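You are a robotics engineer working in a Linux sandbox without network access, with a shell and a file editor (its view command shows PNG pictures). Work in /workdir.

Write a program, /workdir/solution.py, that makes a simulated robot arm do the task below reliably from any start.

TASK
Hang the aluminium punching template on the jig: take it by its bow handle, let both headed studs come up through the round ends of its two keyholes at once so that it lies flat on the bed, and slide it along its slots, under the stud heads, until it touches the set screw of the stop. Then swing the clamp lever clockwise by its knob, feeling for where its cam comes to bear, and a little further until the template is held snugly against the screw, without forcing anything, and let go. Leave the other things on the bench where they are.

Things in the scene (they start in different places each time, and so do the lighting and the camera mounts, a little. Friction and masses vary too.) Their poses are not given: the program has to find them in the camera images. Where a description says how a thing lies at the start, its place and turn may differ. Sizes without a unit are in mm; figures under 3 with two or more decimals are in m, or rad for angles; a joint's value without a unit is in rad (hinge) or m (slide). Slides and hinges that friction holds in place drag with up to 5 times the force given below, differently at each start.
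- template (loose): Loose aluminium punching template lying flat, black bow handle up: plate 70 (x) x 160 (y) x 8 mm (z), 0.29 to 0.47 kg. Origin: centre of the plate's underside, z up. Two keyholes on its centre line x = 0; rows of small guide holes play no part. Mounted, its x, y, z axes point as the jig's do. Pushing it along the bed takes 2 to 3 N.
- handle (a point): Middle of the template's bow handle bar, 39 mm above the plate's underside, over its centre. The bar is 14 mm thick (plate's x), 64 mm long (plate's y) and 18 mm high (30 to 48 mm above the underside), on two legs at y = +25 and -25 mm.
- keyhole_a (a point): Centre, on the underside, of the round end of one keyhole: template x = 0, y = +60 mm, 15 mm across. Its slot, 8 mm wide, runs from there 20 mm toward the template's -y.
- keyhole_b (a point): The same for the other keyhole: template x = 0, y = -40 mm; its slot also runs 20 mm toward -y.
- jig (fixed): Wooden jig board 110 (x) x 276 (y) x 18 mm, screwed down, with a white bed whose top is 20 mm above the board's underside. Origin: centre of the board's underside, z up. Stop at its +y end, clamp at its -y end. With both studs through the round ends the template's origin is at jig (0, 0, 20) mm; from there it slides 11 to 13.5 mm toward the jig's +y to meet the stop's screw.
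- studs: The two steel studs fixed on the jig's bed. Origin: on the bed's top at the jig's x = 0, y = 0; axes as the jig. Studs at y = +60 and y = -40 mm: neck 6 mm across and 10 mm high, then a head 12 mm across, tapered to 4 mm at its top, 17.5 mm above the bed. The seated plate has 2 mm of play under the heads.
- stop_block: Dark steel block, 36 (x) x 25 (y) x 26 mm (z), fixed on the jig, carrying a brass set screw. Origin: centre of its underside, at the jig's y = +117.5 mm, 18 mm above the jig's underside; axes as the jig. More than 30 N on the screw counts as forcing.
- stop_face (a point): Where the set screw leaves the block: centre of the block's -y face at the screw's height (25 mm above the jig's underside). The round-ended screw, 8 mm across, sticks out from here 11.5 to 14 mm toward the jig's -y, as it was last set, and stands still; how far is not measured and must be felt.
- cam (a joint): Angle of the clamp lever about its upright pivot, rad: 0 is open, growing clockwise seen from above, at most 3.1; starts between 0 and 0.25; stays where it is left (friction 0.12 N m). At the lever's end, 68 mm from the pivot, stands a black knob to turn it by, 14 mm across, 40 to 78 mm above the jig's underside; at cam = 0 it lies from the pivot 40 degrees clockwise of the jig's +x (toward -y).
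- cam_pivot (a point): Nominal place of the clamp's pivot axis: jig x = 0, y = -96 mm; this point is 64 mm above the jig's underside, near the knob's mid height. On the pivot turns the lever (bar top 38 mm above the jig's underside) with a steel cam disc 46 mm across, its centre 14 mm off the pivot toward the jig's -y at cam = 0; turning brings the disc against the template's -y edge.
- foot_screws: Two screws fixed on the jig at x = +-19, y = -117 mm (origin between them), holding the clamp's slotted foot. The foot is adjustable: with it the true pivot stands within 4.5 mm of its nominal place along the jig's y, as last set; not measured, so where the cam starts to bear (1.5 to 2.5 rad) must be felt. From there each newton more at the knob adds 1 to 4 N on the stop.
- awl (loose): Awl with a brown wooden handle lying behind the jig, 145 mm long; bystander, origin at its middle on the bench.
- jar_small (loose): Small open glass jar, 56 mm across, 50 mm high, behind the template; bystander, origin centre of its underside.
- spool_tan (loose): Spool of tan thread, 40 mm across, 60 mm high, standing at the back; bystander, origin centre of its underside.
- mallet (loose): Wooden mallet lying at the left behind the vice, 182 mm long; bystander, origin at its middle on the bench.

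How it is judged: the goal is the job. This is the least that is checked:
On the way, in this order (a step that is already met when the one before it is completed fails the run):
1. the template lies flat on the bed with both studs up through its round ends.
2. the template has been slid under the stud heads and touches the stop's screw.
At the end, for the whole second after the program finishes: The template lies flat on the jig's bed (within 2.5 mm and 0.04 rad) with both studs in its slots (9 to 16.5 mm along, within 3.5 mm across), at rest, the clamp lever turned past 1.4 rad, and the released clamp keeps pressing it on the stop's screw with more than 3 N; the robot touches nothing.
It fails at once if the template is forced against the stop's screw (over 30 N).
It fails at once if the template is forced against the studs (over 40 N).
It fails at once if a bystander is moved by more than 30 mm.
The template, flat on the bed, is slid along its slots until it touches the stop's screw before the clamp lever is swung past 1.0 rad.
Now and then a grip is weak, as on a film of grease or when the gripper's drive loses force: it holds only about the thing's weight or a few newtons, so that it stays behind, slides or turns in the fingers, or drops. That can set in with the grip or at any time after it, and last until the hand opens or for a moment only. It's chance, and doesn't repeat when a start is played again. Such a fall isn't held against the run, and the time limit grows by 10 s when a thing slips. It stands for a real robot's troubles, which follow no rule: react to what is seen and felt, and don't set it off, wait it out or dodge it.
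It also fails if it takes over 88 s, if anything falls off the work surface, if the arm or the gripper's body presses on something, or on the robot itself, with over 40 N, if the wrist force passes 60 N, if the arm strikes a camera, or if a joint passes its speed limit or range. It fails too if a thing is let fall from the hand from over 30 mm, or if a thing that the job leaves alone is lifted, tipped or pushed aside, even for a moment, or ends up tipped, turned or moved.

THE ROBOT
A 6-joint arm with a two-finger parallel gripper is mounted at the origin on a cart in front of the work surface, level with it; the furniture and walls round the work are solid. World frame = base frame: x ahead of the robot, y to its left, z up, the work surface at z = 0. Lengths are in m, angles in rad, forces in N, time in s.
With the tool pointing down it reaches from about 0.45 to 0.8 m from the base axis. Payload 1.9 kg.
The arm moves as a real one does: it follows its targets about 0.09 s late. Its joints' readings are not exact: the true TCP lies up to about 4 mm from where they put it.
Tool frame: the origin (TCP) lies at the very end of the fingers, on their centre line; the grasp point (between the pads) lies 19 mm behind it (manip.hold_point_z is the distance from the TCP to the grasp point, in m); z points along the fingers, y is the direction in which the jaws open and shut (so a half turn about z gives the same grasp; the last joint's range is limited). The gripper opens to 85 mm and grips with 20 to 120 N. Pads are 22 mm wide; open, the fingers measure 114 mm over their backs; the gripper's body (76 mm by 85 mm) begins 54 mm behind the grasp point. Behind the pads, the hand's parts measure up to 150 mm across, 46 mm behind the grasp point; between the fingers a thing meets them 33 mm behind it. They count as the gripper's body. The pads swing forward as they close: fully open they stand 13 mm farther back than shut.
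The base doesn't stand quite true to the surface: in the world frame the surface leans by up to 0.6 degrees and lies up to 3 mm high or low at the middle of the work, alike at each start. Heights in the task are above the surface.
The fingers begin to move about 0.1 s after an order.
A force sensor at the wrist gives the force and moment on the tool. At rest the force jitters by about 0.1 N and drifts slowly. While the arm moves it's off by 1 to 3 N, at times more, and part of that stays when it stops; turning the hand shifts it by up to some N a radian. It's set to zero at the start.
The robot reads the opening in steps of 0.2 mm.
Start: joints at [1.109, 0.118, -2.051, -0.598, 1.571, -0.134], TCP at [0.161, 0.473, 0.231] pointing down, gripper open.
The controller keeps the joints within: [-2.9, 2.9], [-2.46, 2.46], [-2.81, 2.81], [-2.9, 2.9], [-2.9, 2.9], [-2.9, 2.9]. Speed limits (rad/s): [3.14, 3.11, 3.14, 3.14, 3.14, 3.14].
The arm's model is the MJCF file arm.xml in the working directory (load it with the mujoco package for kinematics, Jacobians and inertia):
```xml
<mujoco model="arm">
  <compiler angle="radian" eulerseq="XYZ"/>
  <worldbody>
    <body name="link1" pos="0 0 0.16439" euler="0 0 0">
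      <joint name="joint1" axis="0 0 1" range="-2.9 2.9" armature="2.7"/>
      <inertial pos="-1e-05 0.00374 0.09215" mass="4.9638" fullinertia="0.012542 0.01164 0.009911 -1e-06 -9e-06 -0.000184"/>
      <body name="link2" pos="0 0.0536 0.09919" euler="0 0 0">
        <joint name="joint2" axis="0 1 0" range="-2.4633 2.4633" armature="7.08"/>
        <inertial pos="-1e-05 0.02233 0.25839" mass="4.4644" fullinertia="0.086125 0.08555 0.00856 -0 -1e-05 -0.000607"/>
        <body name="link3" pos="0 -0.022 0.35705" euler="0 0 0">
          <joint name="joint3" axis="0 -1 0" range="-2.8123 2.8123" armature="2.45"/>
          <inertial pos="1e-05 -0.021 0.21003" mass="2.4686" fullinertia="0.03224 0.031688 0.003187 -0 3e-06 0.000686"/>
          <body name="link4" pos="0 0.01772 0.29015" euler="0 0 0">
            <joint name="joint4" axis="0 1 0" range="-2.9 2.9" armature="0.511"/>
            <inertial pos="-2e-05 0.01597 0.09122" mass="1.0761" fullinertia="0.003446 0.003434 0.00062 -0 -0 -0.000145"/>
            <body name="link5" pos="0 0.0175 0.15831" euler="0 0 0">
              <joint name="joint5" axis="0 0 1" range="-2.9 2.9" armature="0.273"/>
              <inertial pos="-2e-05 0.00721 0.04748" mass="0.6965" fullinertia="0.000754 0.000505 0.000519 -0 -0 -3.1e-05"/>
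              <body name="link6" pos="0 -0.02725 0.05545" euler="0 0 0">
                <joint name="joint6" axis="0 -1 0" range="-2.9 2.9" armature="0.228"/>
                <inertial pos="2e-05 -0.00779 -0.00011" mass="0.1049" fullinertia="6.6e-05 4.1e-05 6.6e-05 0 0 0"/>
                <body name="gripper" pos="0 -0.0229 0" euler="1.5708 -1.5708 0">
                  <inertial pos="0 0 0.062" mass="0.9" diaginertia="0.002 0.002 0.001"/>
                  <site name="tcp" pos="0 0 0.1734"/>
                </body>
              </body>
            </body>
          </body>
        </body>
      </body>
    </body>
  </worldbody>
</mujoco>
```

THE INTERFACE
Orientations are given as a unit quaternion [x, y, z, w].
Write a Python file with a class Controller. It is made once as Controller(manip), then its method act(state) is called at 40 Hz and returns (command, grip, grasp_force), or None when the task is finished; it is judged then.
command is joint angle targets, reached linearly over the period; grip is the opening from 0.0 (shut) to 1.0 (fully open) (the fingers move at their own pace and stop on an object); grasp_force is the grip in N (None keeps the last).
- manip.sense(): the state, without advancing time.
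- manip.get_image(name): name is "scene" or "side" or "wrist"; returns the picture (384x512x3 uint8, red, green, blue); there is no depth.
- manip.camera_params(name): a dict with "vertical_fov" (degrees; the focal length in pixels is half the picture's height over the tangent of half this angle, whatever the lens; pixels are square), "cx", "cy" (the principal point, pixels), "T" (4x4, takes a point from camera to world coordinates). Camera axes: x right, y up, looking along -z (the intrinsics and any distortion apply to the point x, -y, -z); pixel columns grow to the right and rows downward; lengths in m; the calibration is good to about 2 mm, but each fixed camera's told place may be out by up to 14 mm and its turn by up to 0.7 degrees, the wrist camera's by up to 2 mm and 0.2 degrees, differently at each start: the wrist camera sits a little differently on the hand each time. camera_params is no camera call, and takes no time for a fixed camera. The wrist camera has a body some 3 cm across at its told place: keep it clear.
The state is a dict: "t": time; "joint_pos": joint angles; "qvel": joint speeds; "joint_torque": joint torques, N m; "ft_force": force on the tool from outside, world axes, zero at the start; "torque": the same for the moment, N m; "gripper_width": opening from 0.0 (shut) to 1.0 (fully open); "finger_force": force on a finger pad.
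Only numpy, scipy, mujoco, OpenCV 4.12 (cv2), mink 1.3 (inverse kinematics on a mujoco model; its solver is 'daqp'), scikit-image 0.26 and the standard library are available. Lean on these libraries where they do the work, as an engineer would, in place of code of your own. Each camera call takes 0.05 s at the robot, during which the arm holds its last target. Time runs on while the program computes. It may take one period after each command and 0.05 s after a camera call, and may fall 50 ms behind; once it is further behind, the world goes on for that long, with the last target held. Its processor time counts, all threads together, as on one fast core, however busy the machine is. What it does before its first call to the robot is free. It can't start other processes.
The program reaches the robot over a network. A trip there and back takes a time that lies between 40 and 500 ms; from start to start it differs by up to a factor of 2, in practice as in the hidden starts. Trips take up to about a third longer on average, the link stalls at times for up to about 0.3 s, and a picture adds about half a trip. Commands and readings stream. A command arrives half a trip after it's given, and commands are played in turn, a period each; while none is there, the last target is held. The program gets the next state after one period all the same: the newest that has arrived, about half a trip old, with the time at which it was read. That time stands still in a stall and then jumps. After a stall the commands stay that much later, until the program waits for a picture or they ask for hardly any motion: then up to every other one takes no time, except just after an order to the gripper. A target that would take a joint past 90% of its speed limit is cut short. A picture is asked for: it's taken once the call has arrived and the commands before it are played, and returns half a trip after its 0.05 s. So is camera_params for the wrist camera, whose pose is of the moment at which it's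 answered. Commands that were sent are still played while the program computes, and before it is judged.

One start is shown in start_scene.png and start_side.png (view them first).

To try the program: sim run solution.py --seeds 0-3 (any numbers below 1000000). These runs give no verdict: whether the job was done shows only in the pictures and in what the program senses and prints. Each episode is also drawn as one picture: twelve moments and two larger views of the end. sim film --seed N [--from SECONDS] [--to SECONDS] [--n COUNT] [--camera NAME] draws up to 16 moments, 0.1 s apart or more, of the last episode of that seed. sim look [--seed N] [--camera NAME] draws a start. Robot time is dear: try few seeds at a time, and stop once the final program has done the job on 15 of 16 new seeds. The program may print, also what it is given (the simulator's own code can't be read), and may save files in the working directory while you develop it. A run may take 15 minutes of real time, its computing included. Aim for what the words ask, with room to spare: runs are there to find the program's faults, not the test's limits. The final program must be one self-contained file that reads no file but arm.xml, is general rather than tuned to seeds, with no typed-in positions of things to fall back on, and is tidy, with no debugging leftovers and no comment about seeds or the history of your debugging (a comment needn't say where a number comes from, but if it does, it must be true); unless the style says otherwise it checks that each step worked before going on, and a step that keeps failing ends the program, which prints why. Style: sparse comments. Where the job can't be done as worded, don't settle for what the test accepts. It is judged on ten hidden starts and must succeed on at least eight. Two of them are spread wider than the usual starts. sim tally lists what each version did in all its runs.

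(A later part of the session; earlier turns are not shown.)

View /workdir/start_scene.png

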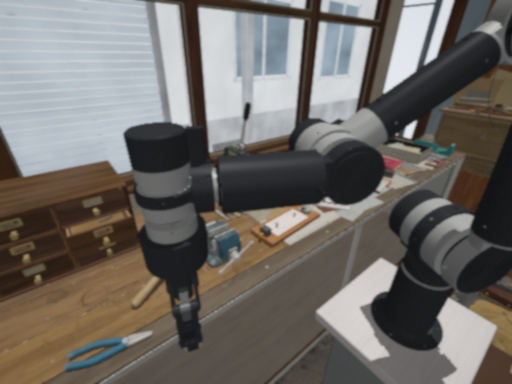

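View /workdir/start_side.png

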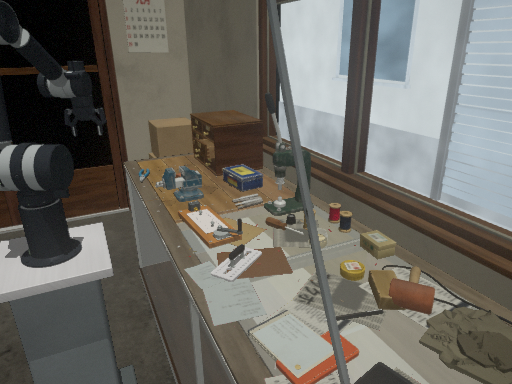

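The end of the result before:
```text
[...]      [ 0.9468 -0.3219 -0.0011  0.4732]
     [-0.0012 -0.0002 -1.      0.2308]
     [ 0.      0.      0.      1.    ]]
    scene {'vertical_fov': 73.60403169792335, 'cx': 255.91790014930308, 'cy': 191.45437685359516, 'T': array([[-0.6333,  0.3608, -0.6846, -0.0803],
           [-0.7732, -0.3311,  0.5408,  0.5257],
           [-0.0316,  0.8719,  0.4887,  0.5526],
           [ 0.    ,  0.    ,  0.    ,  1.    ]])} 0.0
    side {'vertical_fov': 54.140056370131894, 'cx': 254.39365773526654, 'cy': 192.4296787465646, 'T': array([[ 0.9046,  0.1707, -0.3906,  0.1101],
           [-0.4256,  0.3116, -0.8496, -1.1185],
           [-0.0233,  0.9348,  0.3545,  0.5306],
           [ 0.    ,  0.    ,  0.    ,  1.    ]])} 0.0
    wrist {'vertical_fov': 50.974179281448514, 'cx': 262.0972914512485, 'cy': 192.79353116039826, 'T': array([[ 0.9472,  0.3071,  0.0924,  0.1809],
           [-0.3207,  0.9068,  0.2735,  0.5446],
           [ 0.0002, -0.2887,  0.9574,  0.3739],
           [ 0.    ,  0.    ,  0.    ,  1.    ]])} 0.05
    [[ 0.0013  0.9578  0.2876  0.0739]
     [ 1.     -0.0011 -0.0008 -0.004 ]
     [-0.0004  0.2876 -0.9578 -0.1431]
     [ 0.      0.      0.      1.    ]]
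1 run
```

```bash
cd /workdir; python -c "
import numpy as np
T=np.array([[ 0.9046,  0.1707, -0.3906,  0.1101],[-0.4256,  0.3116, -0.8496, -1.1185],[-0.0233,  0.9348,  0.3545,  0.5306]])
f=192/np.tan(np.radians(54.14/2))
def g(u,v,z=0):
    d=T[:,:3]@np.array([(u-254.4)/f,-(v-192.4)/f,-1]);return (T[:,3]+d*(z-T[2,3])/d[2]).round(3)
for n,u,v in [('jig',209,226),('t0',237,265),('t1',283,243),('press',290,205),('vice',188,195),('edge',200,310),('edge',150,210),('chest',215,170),('jar',320,240)]: print(n,g(u,v))
"
```

```text
jig [ 0.434 -0.054  0.   ]
t0 [ 0.424 -0.315  0.   ]
t1 [ 0.59  -0.265  0.   ]
press [ 0.754 -0.026  0.   ]
vice [0.451 0.253 0.   ]
edge [ 0.28  -0.448  0.   ]
edge [0.288 0.172 0.   ]
chest [0.658 0.516 0.   ]
jar [ 0.696 -0.3    0.   ]
```

```bash
cd /workdir; cat > dev/p1.py <<'E'
import numpy as np, mujoco, pickle, mink, time, os
from scipy.spatial.transform import Rotation as Rot
np.set_printoptions(precision=4,suppress=True)
def pose(p,yaw,tilt=0):
    T=np.eye(4);T[:3,:3]=(Rot.from_euler('z',yaw)*Rot.from_euler('y',-tilt)*Rot.from_euler('x',np.pi)).as_matrix();T[:3,3]=p;return T
class Controller:
    def __init__(s,manip):
        s.m=manip
        s.model=mujoco.MjModel.from_xml_path('arm.xml');s.cfg=mink.Configuration(s.model)
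        s.task=mink.FrameTask('tcp','site',1.0,0.3)
        s.st=manip.sense();s.q=s.st['joint_pos'].copy();s.g=s.run();s.log=[];s.shots=[]
    def fk(s,q):
        s.cfg.update(q);return s.cfg.get_transform_frame_to_world('tcp','site').as_matrix()
    def ik(s,T,q):
        s.cfg.update(q);s.task.set_target(mink.SE3.from_matrix(T))
        for i in range(60):
            v=mink.solve_ik(s.cfg,[s.task],1.0,'daqp',1e-6);v=v*min(1,.3/(abs(v).max()+1e-12));s.cfg.integrate_inplace(v,1.0)
            if abs(v).max()<1e-6:break
        return s.cfg.q.copy()
    def mj(s,q,dur):
        q0=s.q.copy();n=int(dur*40)
        for i in range(1,n+1):
            u=i/n;s.q=q0+(q-q0)*u**3*(10-15*u+6*u*u);yield
    def shot(s):
        for i in range(16):yield
        t=s.st['t'];im=s.m.get_image('wrist');t1=s.m.sense()['t'];p=s.m.camera_params('wrist');st=s.m.sense()
        print(t,t1,st['t'],st['joint_pos']-s.q,st['ft_force']);print((np.linalg.inv(s.fk(st['joint_pos']))@p['T'])[:3].ravel())
        s.shots.append((im,p,st))
    def run(s):
        side=(s.m.get_image('side'),s.m.camera_params('side'))
        q=s.ik(pose([.50,-.17,.36],0,.29),np.array([-.3,.2,-1.7,-.4,1.57,0]));print(q)
        yield from s.mj(q,2.)
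        yield from s.shot()
        for p,y in [([.43,-.05,.2],0),([.46,-.28,.2],0)]:
            yield from s.mj(s.ik(pose(p,y,.29),s.q),1.)
            yield from s.shot()
        n=len([f for f in os.listdir('dev') if f.startswith('sv_')])
        pickle.dump((side,s.shots,s.log),open(f'dev/sv_{n}_{int(time.time()*1000)%100000}.pkl','wb'))
    def act(s,st):
        s.st=st;s.log.append((s.q.copy(),st))
        try:next(s.g)
        except StopIteration:return None
        return s.q,1.0,None
E
sim run dev/p1.py --seeds 0-5; ls dev
```

```text
seed 0: ran (7.52 s)
  peaks (forces smoothed over 0.04 s; joint_speed as a share of its limit): {'wrist_N': 1.59, 'joint_speed': 0.49}
  printed:
    [-0.515  -0.0451 -1.967  -0.6052  1.7121 -0.4969]
    2.5417 2.7333 2.825 [ 0.0004  0.     -0.0001  0.0001 -0.0001  0.    ] [ 0.7731 -0.8293 -0.0993]
    [ 0.0013  0.9578  0.2876  0.0739  1.     -0.0011 -0.0008 -0.004  -0.0004
      0.2876 -0.9578 -0.1432]
    4.225 4.4083 4.5 [-0.0002 -0.0003  0.0005  0.0001  0.0003 -0.0002] [ 0.7749 -0.8649 -0.0403]
    [ 0.0013  0.9578  0.2875  0.0739  1.     -0.0011 -0.0008 -0.004  -0.0004
      0.2875 -0.9578 -0.1432]
    5.9 6.0833 6.175 [ 0.0006  0.0009 -0.0003 -0.0002 -0.0002  0.0001] [ 0.733  -0.5721  0.079 ]
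    [ 0.0013  0.9578  0.2876  0.0739  1.     -0.0012 -0.0008 -0.004  -0.0004
      0.2876 -0.9578 -0.1432]
seed 1: ran (7.89 s)
  peaks (forces smoothed over 0.04 s; joint_speed as a share of its limit): {'wrist_N': 1.6, 'joint_speed': 0.49}
  printed:
    [-0.515  -0.0451 -1.967  -0.6052  1.7121 -0.4969]
    2.5833 2.8333 2.975 [ 0.0005  0.0001 -0.0001  0.0001 -0.      0.    ] [-1.2785  0.5026 -0.4676]
    [ 0.0013  0.9578  0.2876  0.0739  1.     -0.0011 -0.0008 -0.004  -0.0004
      0.2876 -0.9578 -0.1432]
    4.375 4.6167 4.75 [-0.0001 -0.0002  0.0004  0.0001  0.0002 -0.0002] [-0.8534  0.2937 -0.1211]
    [ 0.0013  0.9578  0.2875  0.0739  1.     -0.0011 -0.0008 -0.004  -0.0004
      0.2875 -0.9578 -0.1432]
    6.1417 6.4 6.5333 [ 0.0003  0.0007 -0.0002 -0.0002 -0.0001  0.0001] [-0.9812  0.3476 -0.243 ]
    [ 0.0013  0.9578  0.2875  0.0739  1.     -0.0011 -0.0008 -0.004  -0.0004
      0.2875 -0.9578 -0.1432]
seed 2: ran (7.4 s)
  peaks (forces smoothed over 0.04 s; joint_speed as a share of its limit): {'wrist_N': 1.6, 'joint_speed': 0.49}
  printed:
    [-0.515  -0.0451 -1.967  -0.6052  1.7121 -0.4969]
    2.5333 2.7 2.775 [ 0.0005  0.0001 -0.0001  0.0002 -0.      0.0001] [-0.0901 -0.1909 -0.0813]
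    [ 0.0013  0.9578  0.2876  0.0739  1.     -0.0011 -0.0008 -0.004  -0.0004
      0.2876 -0.9578 -0.1432]
    4.1667 4.3333 4.425 [-0.0002 -0.0003  0.0005  0.0001  0.0003 -0.0002] [ 0.164  -0.2659  0.4004]
    [ 0.0013  0.9578  0.2875  0.074   1.     -0.0012 -0.0008 -0.004  -0.0004
      0.2875 -0.9578 -0.1432]
    5.825 5.9917 6.0667 [ 0.0007  0.0009 -0.0003 -0.0003 -0.0002  0.0001] [-0.4289 -0.1717  0.2145]
    [ 0.0013  0.9578  0.2876  0.0739  1.     -0.0012 -0.0008 -0.004  -0.0004
      0.2876 -0.9578 -0.1432]
seed 3: ran (7.77 s)
  peaks (forces smoothed over 0.04 s; joint_speed as a share of its limit): {'wrist_N': 1.6, 'joint_speed': 0.49}
  printed:
    [-0.515  -0.0451 -1.967  -0.6052  1.7121 -0.4969]
    2.5667 2.8 2.9167 [ 0.0004  0.0001 -0.0001  0.0001 -0.      0.    ] [-0.114  -0.5475 -0.5976]
    [ 0.0013  0.9578  0.2875  0.0739  1.     -0.0011 -0.0008 -0.004  -0.0004
      0.2875 -0.9578 -0.1432]
    4.3167 4.55 4.6667 [-0.0002 -0.0002  0.0004  0.0001  0.0003 -0.0002] [-0.2554 -0.3328 -0.1718]
    [ 0.0013  0.9578  0.2875  0.0739  1.     -0.0012 -0.0008 -0.004  -0.0004
      0.2875 -0.9578 -0.1432]
    6.0667 6.3 6.425 [ 0.0004  0.0009 -0.0002 -0.0002 -0.0001  0.0001] [ 0.0767 -0.3004 -0.2378]
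    [ 0.0014  0.9578  0.2875  0.074   1.     -0.0012 -0.0008 -0.004  -0.0004
      0.2875 -0.9578 -0.1432]
seed 4: ran (7.87 s)
  peaks (forces smoothed over 0.04 s; joint_speed as a share of its limit): {'wrist_N': 1.6, 'joint_speed': 0.49}
  printed:
    [-0.515  -0.0451 -1.967  -0.6052  1.7121 -0.4969]
    2.575 2.8333 2.9583 [ 0.0004  0.     -0.0001  0.0001 -0.      0.    ] [ 0.1927  1.1658 -0.0329]
    [ 0.0013  0.9578  0.2876  0.0739  1.     -0.0012 -0.0008 -0.004  -0.0004
      0.2876 -0.9578 -0.1432]
    4.3583 4.6083 4.7333 [-0.0001 -0.0002  0.0004  0.0001  0.0003 -0.0002] [ 0.4265  0.9438 -0.0434]
    [ 0.0013  0.9578  0.2875  0.0739  1.     -0.0011 -0.0008 -0.004  -0.0004
      0.2875 -0.9578 -0.1432]
    6.125 6.375 6.5083 [ 0.0004  0.0009 -0.0002 -0.0002 -0.0001  0.0001] [ 0.3029  0.5661 -0.0153]
    [ 0.0013  0.9578  0.2875  0.0739  1.     -0.0011 -0.0008 -0.004  -0.0004
      0.2875 -0.9578 -0.1432]
seed 5: ran (7.35 s)
  peaks (forces smoothed over 0.04 s; joint_speed as a share of its limit): {'wrist_N': 1.59, 'joint_speed': 0.49}
  printed:
    [-0.515  -0.0451 -1.967  -0.6052  1.7121 -0.4969]
    2.5167 2.675 2.75 [ 0.0005  0.0001 -0.0001  0.0001 -0.0001  0.0001] [ 0.2495 -0.5034  0.1642]
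    [ 0.0013  0.9578  0.2876  0.0739  1.     -0.0012 -0.0008 -0.004  -0.0004
      0.2876 -0.9578 -0.1431]
    4.15 4.3167 4.3917 [-0.0003 -0.0003  0.0005  0.      0.0003 -0.0002] [ 0.4098 -0.4439  0.3714]
    [ 0.0013  0.9578  0.2875  0.0739  1.     -0.0011 -0.0008 -0.004  -0.0004
      0.2875 -0.9578 -0.1432]
    5.7917 5.95 6.0167 [ 0.0009  0.0009 -0.0003 -0.0003 -0.0002  0.0001] [ 0.5024 -0.1873  0.0425]
    [ 0.0013  0.9578  0.2875  0.0739  1.     -0.0012 -0.0008 -0.004  -0.0004
      0.2875 -0.9578 -0.1432]
seed 0 drawn, picture: /workdir/pics/film_7_0.png
seed 1 drawn, picture: /workdir/pics/film_7_1.png
seed 2 drawn, picture: /workdir/pics/film_7_2.png
seed 3 drawn, picture: /workdir/pics/film_7_3.png
seed 4 drawn, picture: /workdir/pics/film_7_4.png
seed 5 drawn, picture: /workdir/pics/film_7_5.png
6 run
p0.py
p1.py
sv_0_24346.pkl
sv_1_24454.pkl
sv_2_24927.pkl
sv_3_25035.pkl
sv_4_33499.pkl
sv_5_33912.pkl
```

```bash
cd /workdir; python -c "
import pickle,glob,cv2,numpy as np
F=sorted(glob.glob('dev/sv_*'))
for k in range(2):
  rows=[np.hstack([s[0] for s in pickle.load(open(f,'rb'))[1]]) for f in F[3*k:3*k+3]]
  cv2.imwrite(f'/tmp/m{k}.png',np.vstack(rows)[...,::-1])
for f in F: print({k:v for k,v in pickle.load(open(f,'rb'))[1][0][1].items() if k!='T'})
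"
```

View /tmp/m0.png

View /tmp/m1.png

```text
{'vertical_fov': 50.974179281448514, 'cx': 262.0972914512485, 'cy': 192.79353116039826}
{'vertical_fov': 50.974179281448514, 'cx': 262.0972914512485, 'cy': 192.79353116039826}
{'vertical_fov': 50.974179281448514, 'cx': 262.0972914512485, 'cy': 192.79353116039826}
{'vertical_fov': 50.974179281448514, 'cx': 262.0972914512485, 'cy': 192.79353116039826}
{'vertical_fov': 50.974179281448514, 'cx': 262.0972914512485, 'cy': 192.79353116039826}
{'vertical_fov': 50.974179281448514, 'cx': 262.0972914512485, 'cy': 192.79353116039826}
```

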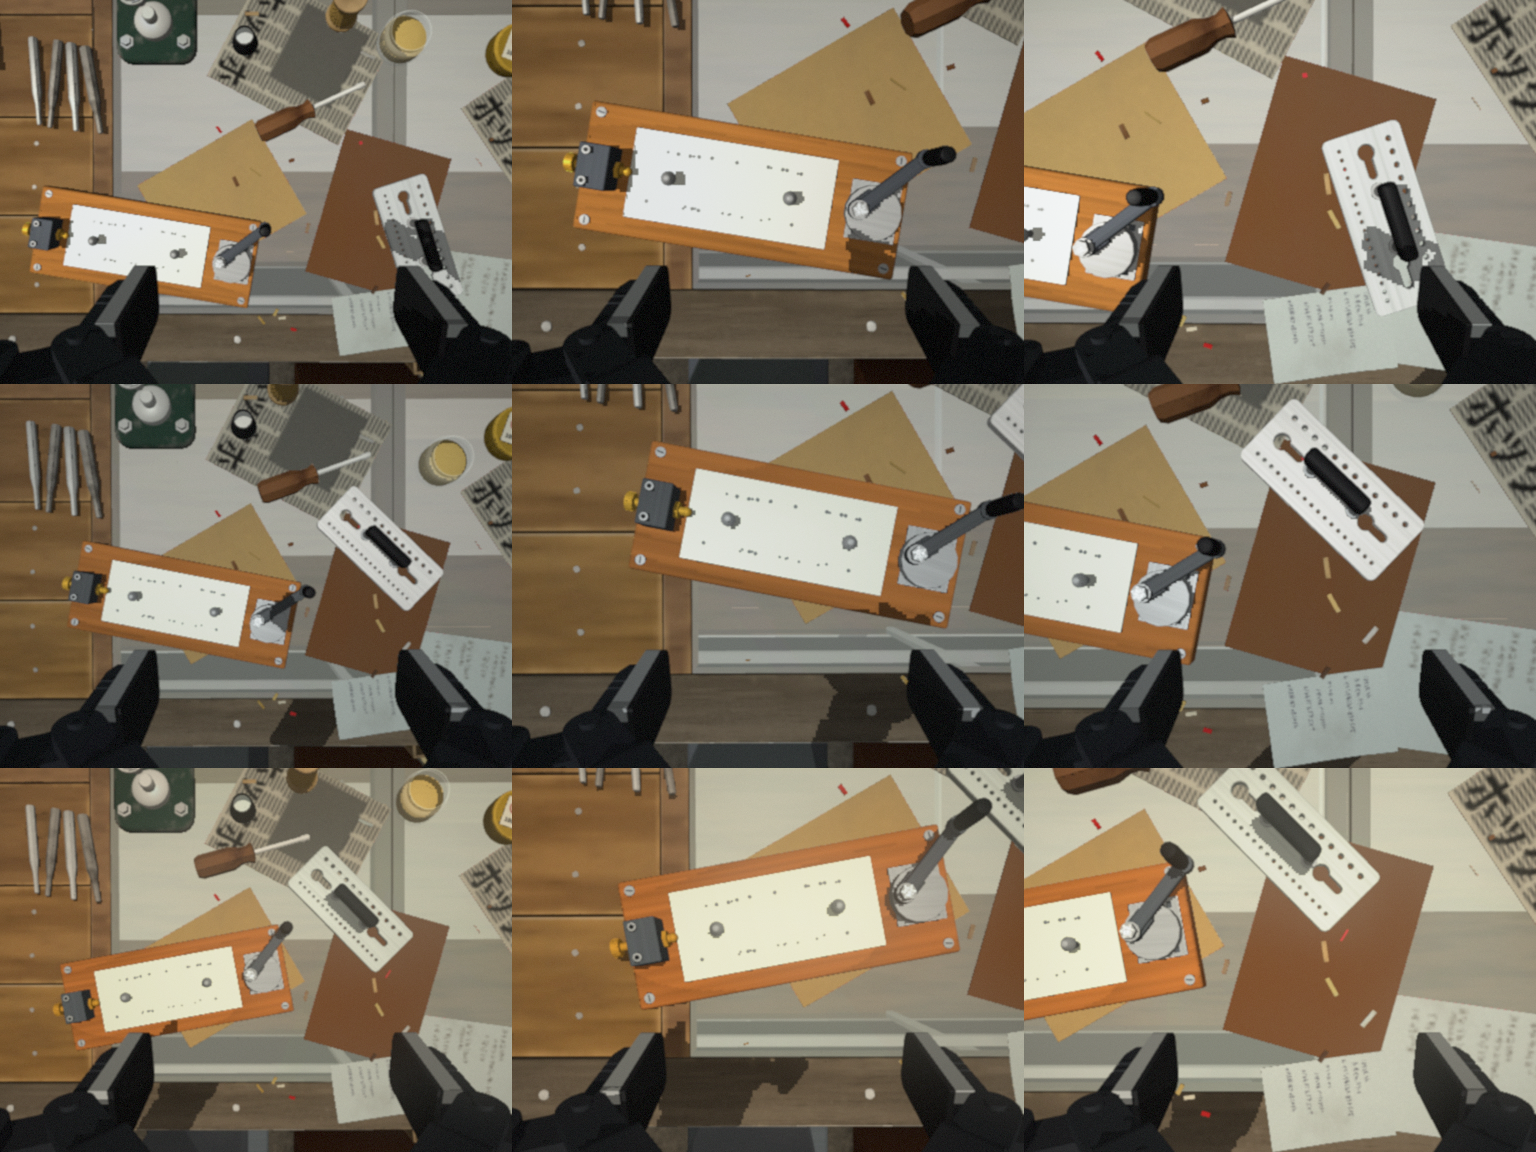

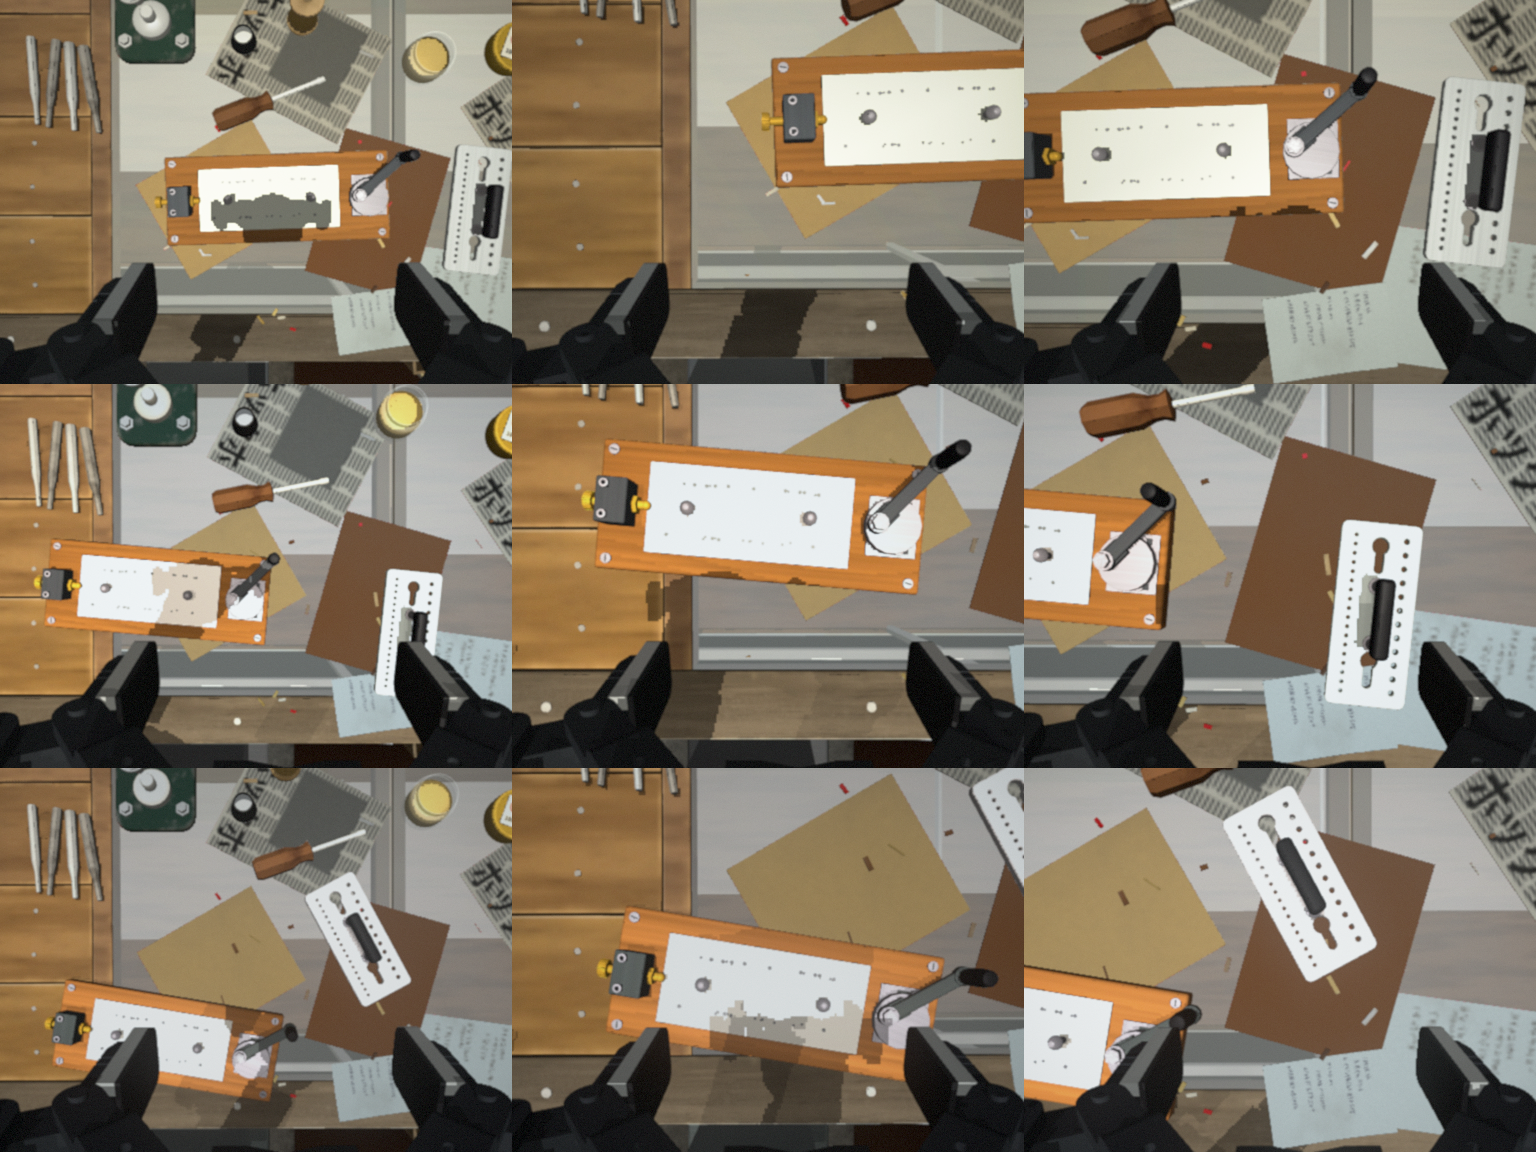

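```bash
cd /workdir; python -c "
import pickle,glob,cv2,numpy as np
F=sorted(glob.glob('dev/sv_*'))
S=[pickle.load(open(f,'rb'))[1] for f in F]
a=cv2.resize(S[4][1][0][30:230,50:490],None,fx=3.4,fy=3.4,interpolation=cv2.INTER_CUBIC)
b=np.hstack([cv2.resize(x,(748,748),interpolation=cv2.INTER_CUBIC) for x in (S[4][2][0][120:340,240:460],S[1][2][0][0:220,200:420])])
cv2.imwrite('/tmp/a.png',np.vstack([a,b])[...,::-1])
"
```

View /tmp/a.png

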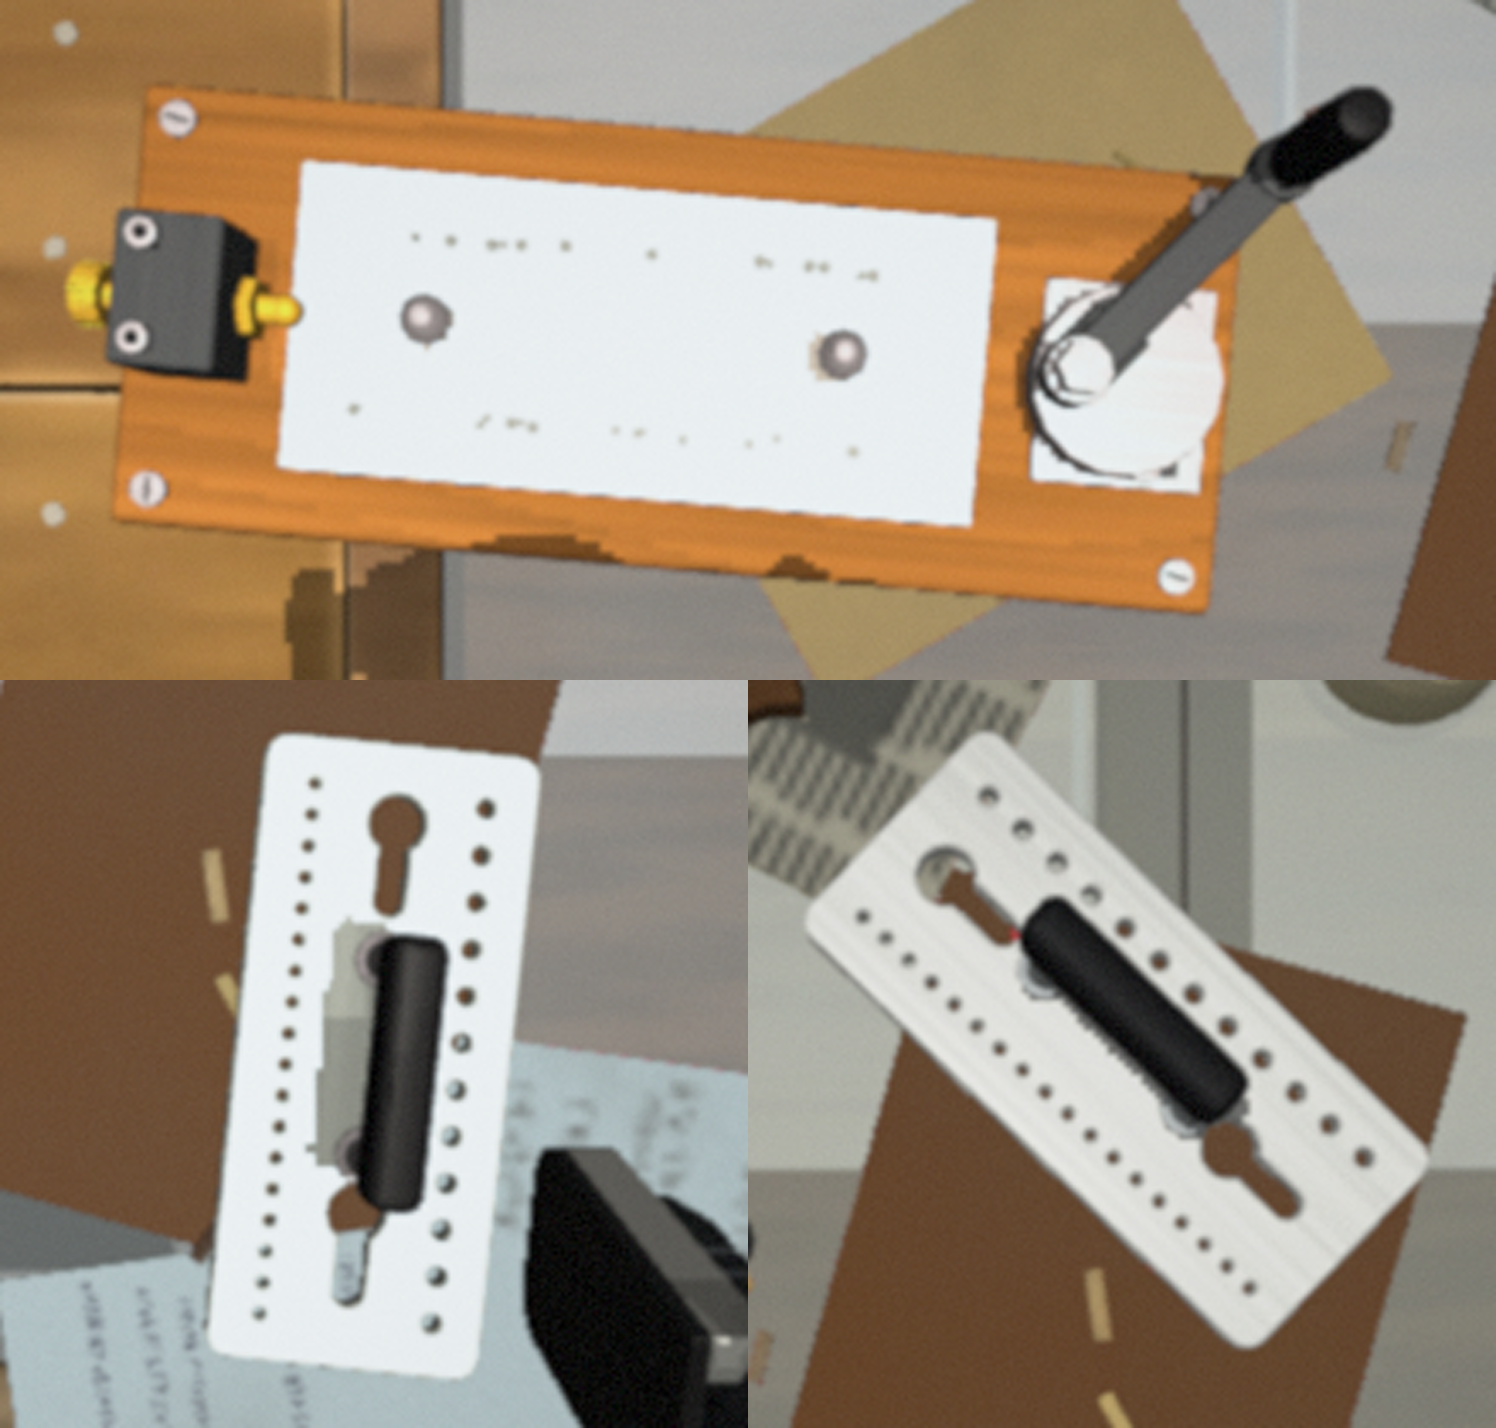

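```bash
cd /workdir; cat > dev/vis.py <<'E'
import cv2
import numpy as np
from scipy.spatial.transform import Rotation

cv2.setNumThreads(1)
MM = 1e-3


def frame(p=(0, 0, 0), yaw=0.0, rotvec=(0, 0, 0)):
    T = np.eye(4)
    T[:3, :3] = (Rotation.from_euler("z", yaw) * Rotation.from_rotvec(rotvec)).as_matrix()
    T[:3, 3] = p
    return T


def apply(T, p):
    return np.asarray(p) @ T[:3, :3].T + T[:3, 3]


def yaw_of(T):
    return np.arctan2(T[1, 0], T[0, 0])


def wrap(a):
    return (a + np.pi) % (2 * np.pi) - np.pi


def box(x, y, z):
    return np.array([[a, b, c] for a in x for b in y for c in z]) * MM


# Edge models: rows of (point, normal); the normal points from the brighter side to the darker.
def line(a, b, z, step=3.0):
    a, b = np.array(a, float), np.array(b, float)
    length = np.linalg.norm(b - a)
    t = (b - a) / length
    p = np.linspace(a, b, max(2, int(length / step)))
    return np.array([[x * MM, y * MM, z * MM, t[1], -t[0], 0] for x, y in p])


def rectangle(x0, x1, y0, y1, z, trim, step=3.0):
    return np.vstack([line((x0 + trim, y0), (x1 - trim, y0), z, step), line((x1, y0 + trim), (x1, y1 - trim), z, step),
                      line((x1 - trim, y1), (x0 + trim, y1), z, step), line((x0, y1 - trim), (x0, y0 + trim), z, step)])


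def dark_disc(x, y, z, r, n, start=0.0, stop=2 * np.pi):
    a = start + (np.arange(n) + 0.5) / n * (stop - start)
    c, s = np.cos(a), np.sin(a)
    return np.c_[(x + r * c) * MM, (y + r * s) * MM, np.full(n, z * MM), -c, -s, np.zeros(n)]


def keyhole(y):
    return np.vstack([dark_disc(0, y, 8, 7.5, 20, -0.9, np.pi + 0.9), dark_disc(0, y - 20, 8, 4, 6, np.pi, 2 * np.pi),
                      line((-4, y - 20), (-4, y - 8), 8, 2), line((4, y - 8), (4, y - 20), 8, 2)])


PLATE_RIM = rectangle(-35, 35, -80, 80, 8, 7)
PLATE_KEYS = np.vstack([keyhole(60), keyhole(-40)])
PLATE_HOLES = np.vstack([dark_disc(-22, y, 8, 1.6, 4) for y in np.arange(-68, 69, 8)]
                        + [dark_disc(22, y, 8, 2.3, 6) for y in np.arange(-66, 67, 12)])
PLATE = np.vstack([PLATE_RIM, PLATE_KEYS, PLATE_HOLES])
HANDLE_BOX = box((-9, 9), (-34, 34), (8, 49))
BED = rectangle(-39, 39, -82, 94, 20, 3)


class View:
    """A wrist picture with its camera pose and the gripper's outline."""

    def __init__(self, image, K, camera, blind=()):
        self.rgb = image.astype(np.float32)
        self.K, self.camera = K, camera
        self.to_camera = np.linalg.inv(camera)
        self.gray = cv2.GaussianBlur(self.rgb.mean(2), (0, 0), 0.6)
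        self.blue = cv2.GaussianBlur(self.rgb[..., 2], (0, 0), 0.6)
        self.clear = np.zeros(image.shape[:2], np.uint8)
        self.clear[3:-3, 3:-3] = 1
        self.clear = self.without(blind)

    def project(self, p):
        c = apply(self.to_camera, p) @ self.K.T
        return c[..., :2] / np.maximum(c[..., 2:], 1e-3)

    def without(self, solids):
        mask = self.clear.copy()
        for corners in solids:
            cv2.fillConvexPoly(mask, cv2.convexHull(self.project(corners).round().astype(np.int32)), 0)
        return mask

    def plan(self, channel, T, size, pitch):
        """The picture seen square on in the xy plane of T; pixel (column, row) is (x, y)."""
        G = np.array([[pitch, 0, -pitch * (size - 1) / 2], [0, pitch, -pitch * (size - 1) / 2], [0, 0, 0], [0, 0, 1]])
        H = self.K @ (self.to_camera @ T @ G)[:3]
        return cv2.warpPerspective(channel, H, (size, size), flags=cv2.INTER_LINEAR | cv2.WARP_INVERSE_MAP)


def sample(channel, uv, mode=cv2.INTER_LINEAR):
    uv = np.ascontiguousarray(uv, np.float32)
    return cv2.remap(channel, uv.reshape(len(uv), -1, 2), None, mode).reshape(uv.shape[:-1])


def find_edges(view, channel, mask, model, T, reach):
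    """For each model point: its pixel, image normal, offset to the best edge, visibility and edge strength."""
    p = apply(T, model[:, :3])
    uv = view.project(p)
    n = model[:, 3:] @ T[:3, :3].T
    along = view.project(p + 1e-4 * np.cross(T[:3, 2], n)) - uv
    normal = np.c_[-along[:, 1], along[:, 0]] / np.linalg.norm(along, axis=1, keepdims=True)
    normal *= np.sign(np.sum(normal * (view.project(p + 1e-4 * n) - uv), 1))[:, None]
    s = np.arange(-reach - 1.5, reach + 1.6, 0.5)
    profile = sample(channel, uv[:, None] + s[:, None] * normal[:, None])
    g = (profile[:, :-4] - profile[:, 4:]) / (profile.max(1, keepdims=True) + 20)
    s = s[2:-2]
    peak = (g[:, 1:-1] >= g[:, :-2]) & (g[:, 1:-1] >= g[:, 2:])
    merit = peak * np.sqrt(np.maximum(g[:, 1:-1], 0)) * np.exp(-0.5 * (s[1:-1] / reach) ** 2)
    k, i = merit.argmax(1) + 1, np.arange(len(p))
    a, b, c = g[i, k - 1], g[i, k], g[i, k + 1]
    offset = s[k] + 0.25 * np.clip((a - c) / np.minimum(a - 2 * b + c, -1e-6), -1, 1)
    seen = sample(mask, uv, cv2.INTER_NEAREST) > 0
    return uv, normal, offset, seen, np.clip(b / 0.12, 0, 1) * (merit.max(1) > 0) * seen


def fit(view, channel, model, T0, sigma, reaches, own=(), others=()):
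    """Fit the edge model to the picture; sigma is the prior's spread (shift, turn) about T0.
    Returns the pose, the share of visible model points lying on an edge, and the share visible."""
    x, sigma = np.zeros(6), np.asarray(sigma, float)
    T = T0
    for reach in reaches:
        mask = view.without([apply(T, s) for s in own] + list(others))
        uv, normal, offset, seen, strength = find_edges(view, channel, mask, model, T, reach)
        J = np.empty((len(uv), 6))
        for k, d in enumerate(np.eye(6) * 1e-5):
            moved = model[:, :3] + d[:3] + np.cross(d[3:], model[:, :3])
            J[:, k] = np.sum((view.project(apply(T, moved)) - uv) * normal, 1) / 1e-5
        step = np.zeros(6)
        for scale in (1.0, 0.5, 0.3, 0.2):
            w = strength / (1 + ((offset - J @ step) / (scale * reach)) ** 2) ** 2 / reach ** 2
            step = np.linalg.solve(J.T @ (w[:, None] * J) + np.diag(sigma ** -2), J.T @ (w * offset) - x / sigma ** 2)
        x += step
        T = T @ frame(step[:3], 0, step[3:])
    good = strength * (np.abs(offset - J @ step) < 1.0)
    return T, good.sum() / max(seen.sum(), 1), seen.mean()


def match(plan, patches, pitch, angles, count):
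    """Best places (x, y, yaw) for a pattern of signed rectangles (mm) in a plan view."""
    half = int(max(np.hypot(max(-p[0], p[1]), max(-p[2], p[3])) for p in patches) * MM / pitch) + 2
    u, v = np.meshgrid(*[np.arange(-half, half + 1) * pitch / MM] * 2)
    scores = []
    for a in angles:
        x, y = np.cos(a) * u + np.sin(a) * v, np.cos(a) * v - np.sin(a) * u
        kernel = np.zeros(u.shape, np.float32)
        for x0, x1, y0, y1, sign in patches:
            kernel[(x >= x0) & (x <= x1) & (y >= y0) & (y <= y1)] = sign
        kernel = np.where(kernel > 0, kernel / kernel[kernel > 0].sum(), -kernel / kernel[kernel < 0].sum())
        scores.append(cv2.filter2D(plan, -1, kernel, borderType=cv2.BORDER_CONSTANT))
    best, turn = np.max(scores, 0), np.argmax(scores, 0)
    found = []
    for _ in range(count):
        r, c = np.unravel_index(best.argmax(), best.shape)
        found.append(((c - (len(plan) - 1) / 2) * pitch, (r - (len(plan) - 1) / 2) * pitch, angles[turn[r, c]]))
        cv2.circle(best, (int(c), int(r)), int(0.03 / pitch), -9.0, -1)
    return found


def ground_point(view, z):
    eye, axis = view.camera[:3, 3], view.camera[:3, 2]
    return eye + axis * (z - eye[2]) / axis[2]


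LOOSE = [0.02, 0.02, 0.003, 0.008, 0.008, 0.2]
FREE = [0.02, 0.02, 0.03, 0.3, 0.3, 0.2]


def search_jig(view):
    r, g, b = cv2.split(cv2.GaussianBlur(view.rgb, (0, 0), 1.0) + 5)
    orange = (np.clip((r - b) / r / 0.65, 0, 1) * 2 - 1) * view.clear
    centre, pitch = ground_point(view, 0.02), 0.004
    plan = view.plan(orange, frame(centre), 190, pitch)
    patches = [(-55, 55, -138, 138, 1), (-39, 39, -82, 94, -1), (-18, 18, 100, 138, 0), (-25, 25, -135, -90, 0)]
    fits = []
    for x, y, yaw in match(plan, patches, pitch, np.radians(np.arange(0, 360, 5)), 2):
        T = frame((centre[0] + x, centre[1] + y, 0), yaw)
        T, score, seen = fit(view, view.blue, BED, T, LOOSE, (10, 8, 5, 3, 2, 2))
        fits.append((score * (seen > 0.4), T, seen))
    return max(fits, key=lambda f: f[0])


def search_template(view, heights=(0.0,), sigma=LOOSE):
    shade = np.log(view.gray + 15)
    shade = np.clip(shade - np.median(shade) + 0.6, -0.6, 0.6) * view.clear
    fits = []
    for z in heights:
        centre, pitch = ground_point(view, z + 0.044), 0.0025
        plan = view.plan(shade, frame(centre), 260, pitch)
        patches = [(-22, 22, -48, 48, 1), (-12, 12, -37, 37, 0), (-7, 7, -32, 32, -1)]
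        for x, y, yaw in match(plan, patches, pitch, np.radians(np.arange(0, 180, 5)), 4):
            for flip in (0, np.pi):
                T = frame((centre[0] + x, centre[1] + y, z), yaw + flip)
                T = fit(view, view.gray, np.vstack([PLATE_RIM, PLATE_KEYS]), T, sigma, (8, 6, 4), [HANDLE_BOX])[0]
                T, score, seen = fit(view, view.gray, PLATE, T, sigma, (3, 2, 2), [HANDLE_BOX])
                fits.append((score * (seen > 0.4), T, seen))
    fits.sort(key=lambda f: -f[0])
    print([round(f[0], 2) for f in fits[:4]])
    return fits[0]
E
cat > dev/t1.py <<'E'
import sys;sys.path.insert(0,'dev')
from vis import *
import pickle,glob,time
np.set_printoptions(precision=4,suppress=True)
HE=np.array([[0.0013,0.9578,0.2876,0.0739],[1.,-0.0011,-0.0008,-0.004],[-0.0004,0.2876,-0.9578,-0.1432],[0,0,0,1]])
def mk(s):
    im,p,st=s;f=192/np.tan(np.radians(p['vertical_fov']/2));K=np.array([[f,0,p['cx']],[0,f,p['cy']],[0,0,1]])
    tool=p['T']@np.linalg.inv(HE)
    bl=[apply(tool,box((-14,14),(s*41,s*56),(-60,-11))) for s in(-1,1)]+[apply(tool,box((-20,20),(s*41,s*75),(-80,-42))) for s in(-1,1)]
    return View(im,K,p['T']@np.diag([1,-1,-1,1]),bl)
def desc(T): return np.r_[T[:3,3]*1e3,np.degrees([yaw_of(T),T[0,2],T[1,2]])].round(2)
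if __name__=='__main__':
  J=[];P=[]
  for f in sorted(glob.glob('dev/sv_*')):
    V=[mk(s) for s in pickle.load(open(f,'rb'))[1]]
    for i,v in enumerate(V):
        t=time.time()
        if i<2:
            s,T,seen=search_jig(v);print(f,i,'jig',round(s,2),round(seen,2),desc(T),round(time.time()-t,2))
            if i==1:
                T=fit(v,v.blue,BED,T,FREE,(2,2,2))[0];print('   free',desc(T));J.append((v,T))
        t=time.time()
        if i!=1:
            s,T,seen=search_template(v);print(f,i,'tem',round(s,2),round(seen,2),desc(T),round(time.time()-t,2))
            if i==2:
                T=fit(v,v.gray,PLATE,T,FREE,(2,2,2),[HANDLE_BOX])[0];print('   free',desc(T));P.append((v,T))
  ims=[]
  for v,T in P:
    im=v.plan(v.rgb,T@frame((0,0,.008)),900,.0002)
    for x,y in PLATE[:,:2]: cv2.circle(im,(int((x/.0002+449.5)*16),int((y/.0002+449.5)*16)),16,(255,0,0),-1,cv2.LINE_AA,4)
    ims.append(im[::-1,250:650])
  cv2.imwrite('/tmp/a.png',np.hstack(ims[:2]+ims[4:])[...,::-1])
  cv2.imwrite('/tmp/b.png',(V[0].rgb*(.4+.6*V[0].clear[...,None])+40*(1-V[0].clear[...,None]))[...,::-1])
  pickle.dump((J,P),open('/tmp/jp.pkl','wb'))
E
python dev/t1.py
```

View /tmp/a.png

```text
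dev/sv_0_24346.pkl 0 jig 0.66 0.83 [462.07 -14.71  -0.28  -9.3   -0.01   0.  ] 0.16
[np.float64(0.87), np.float64(0.49), np.float64(0.19), np.float64(0.13)]
dev/sv_0_24346.pkl 0 tem 0.87 0.51 [ 468.12 -363.57    0.41  -71.79   -0.01    0.02] 0.21
dev/sv_0_24346.pkl 1 jig 0.97 1.0 [464.85  -2.73  -7.05 170.73  -0.     0.04] 0.14
   free [465.08  -2.77  -8.02 170.74  -0.79   0.01]
[np.float64(0.84), np.float64(0.59), np.float64(0.47), np.float64(0.38)]
dev/sv_0_24346.pkl 2 tem 0.84 0.78 [ 467.48 -363.16    0.84  -71.95   -0.03    0.  ] 0.21
   free [ 467.5  -363.03    1.07  -71.87   -0.46   -0.48]
dev/sv_1_24454.pkl 0 jig 0.98 0.98 [495.09 -63.41  -4.07 -10.8   -0.02   0.11] 0.15
[np.float64(1.0), np.float64(0.6), np.float64(0.22), np.float64(0.16)]
dev/sv_1_24454.pkl 0 tem 1.0 0.91 [ 565.62 -314.56    1.89  -43.76    0.01    0.07] 0.22
dev/sv_1_24454.pkl 1 jig 0.99 1.0 [499.37 -52.24  -5.78 169.19   0.03  -0.03] 0.15
   free [499.48 -52.29  -6.38 169.2   -0.11  -0.08]
[np.float64(1.0), np.float64(0.57), np.float64(0.51), np.float64(0.43)]
dev/sv_1_24454.pkl 2 tem 1.0 0.93 [ 564.75 -315.21    1.76  -43.73   -0.01    0.02] 0.21
   free [ 564.75 -315.22    1.8   -43.75   -0.01    0.12]
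dev/sv_2_24927.pkl 0 jig 0.99 0.86 [494.98 -54.56  -3.35  10.63  -0.02   0.08] 0.15
[np.float64(0.99), np.float64(0.59), np.float64(0.17), np.float64(0.16)]
dev/sv_2_24927.pkl 0 tem 0.99 0.94 [ 595.24 -277.17    1.88  -45.39    0.04    0.01] 0.23
dev/sv_2_24927.pkl 1 jig 0.99 1.0 [ 494.7   -42.75   -6.24 -169.44    0.04   -0.02] 0.15
   free [ 494.74  -42.78   -6.99 -169.44    0.23    0.14]
[np.float64(0.97), np.float64(0.49), np.float64(0.14), np.float64(0.12)]
dev/sv_2_24927.pkl 2 tem 0.97 0.85 [ 594.47 -277.69    1.17  -45.34   -0.03   -0.07] 0.22
   free [ 594.42 -277.62    1.27  -45.27   -0.08   -0.48]
dev/sv_3_25035.pkl 0 jig 0.99 1.0 [ 523.1  -180.29   -2.87    2.17   -0.      0.  ] 0.15
[np.float64(0.96), np.float64(0.59), np.float64(0.16), np.float64(0.13)]
dev/sv_3_25035.pkl 0 tem 0.96 0.82 [ 508.2  -439.44    0.81  -96.48   -0.04   -0.02] 0.22
dev/sv_3_25035.pkl 1 jig 0.98 0.82 [ 524.81 -181.48   -3.57    2.09    0.09    0.02] 0.15
   free [ 525.57 -181.79   -6.43    2.14   -0.78   -0.06]
[np.float64(0.92), np.float64(0.52), np.float64(0.12), np.float64(0.1)]
dev/sv_3_25035.pkl 2 tem 0.92 0.81 [ 507.49 -439.41    1.1   -96.42   -0.11   -0.07] 0.22
   free [ 507.45 -438.96    1.89  -96.26   -0.61   -0.58]
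dev/sv_4_33499.pkl 0 jig 0.99 1.0 [510.74 -30.82  -3.71  -4.84  -0.01   0.12] 0.15
[np.float64(0.2), np.float64(0.15), np.float64(0.15), np.float64(0.15)]
dev/sv_4_33499.pkl 0 tem 0.2 0.64 [ 321.3  -272.06    0.03    9.7     0.     -0.  ] 0.22
dev/sv_4_33499.pkl 1 jig 0.99 1.0 [513.33 -18.85  -5.47 175.21   0.03   0.03] 0.16
   free [513.62 -18.82  -6.37 175.19  -0.51   0.21]
[np.float64(0.99), np.float64(0.53), np.float64(0.45), np.float64(0.37)]
dev/sv_4_33499.pkl 2 tem 0.99 0.88 [ 456.74 -351.37    0.37  -95.82   -0.06    0.02] 0.23
   free [ 456.76 -351.28    0.44  -95.65   -1.04   -0.25]
dev/sv_5_33912.pkl 0 jig 0.67 0.75 [430.13 -42.19  -0.16  -9.26  -0.01  -0.  ] 0.16
[np.float64(1.0), np.float64(0.59), np.float64(0.19), np.float64(0.13)]
dev/sv_5_33912.pkl 0 tem 1.0 0.93 [ 557.12 -286.74    1.13  -61.59    0.02    0.04] 0.22
dev/sv_5_33912.pkl 1 jig 0.99 0.97 [432.71 -30.62  -8.07 170.72  -0.05  -0.01] 0.15
   free [432.91 -30.68  -9.01 170.71  -0.9    0.17]
[np.float64(1.0), np.float64(0.51), np.float64(0.1), np.float64(0.09)]
dev/sv_5_33912.pkl 2 tem 1.0 0.95 [ 556.3  -287.22    0.23  -61.51   -0.01    0.  ] 0.22
   free [ 556.31 -287.23    0.17  -61.49   -0.15    0.03]
[ WARN:0@4.905] global loadsave.cpp:1063 imwrite_ Unsupported depth image for selected encoder is fallbacked to CV_8U.
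```

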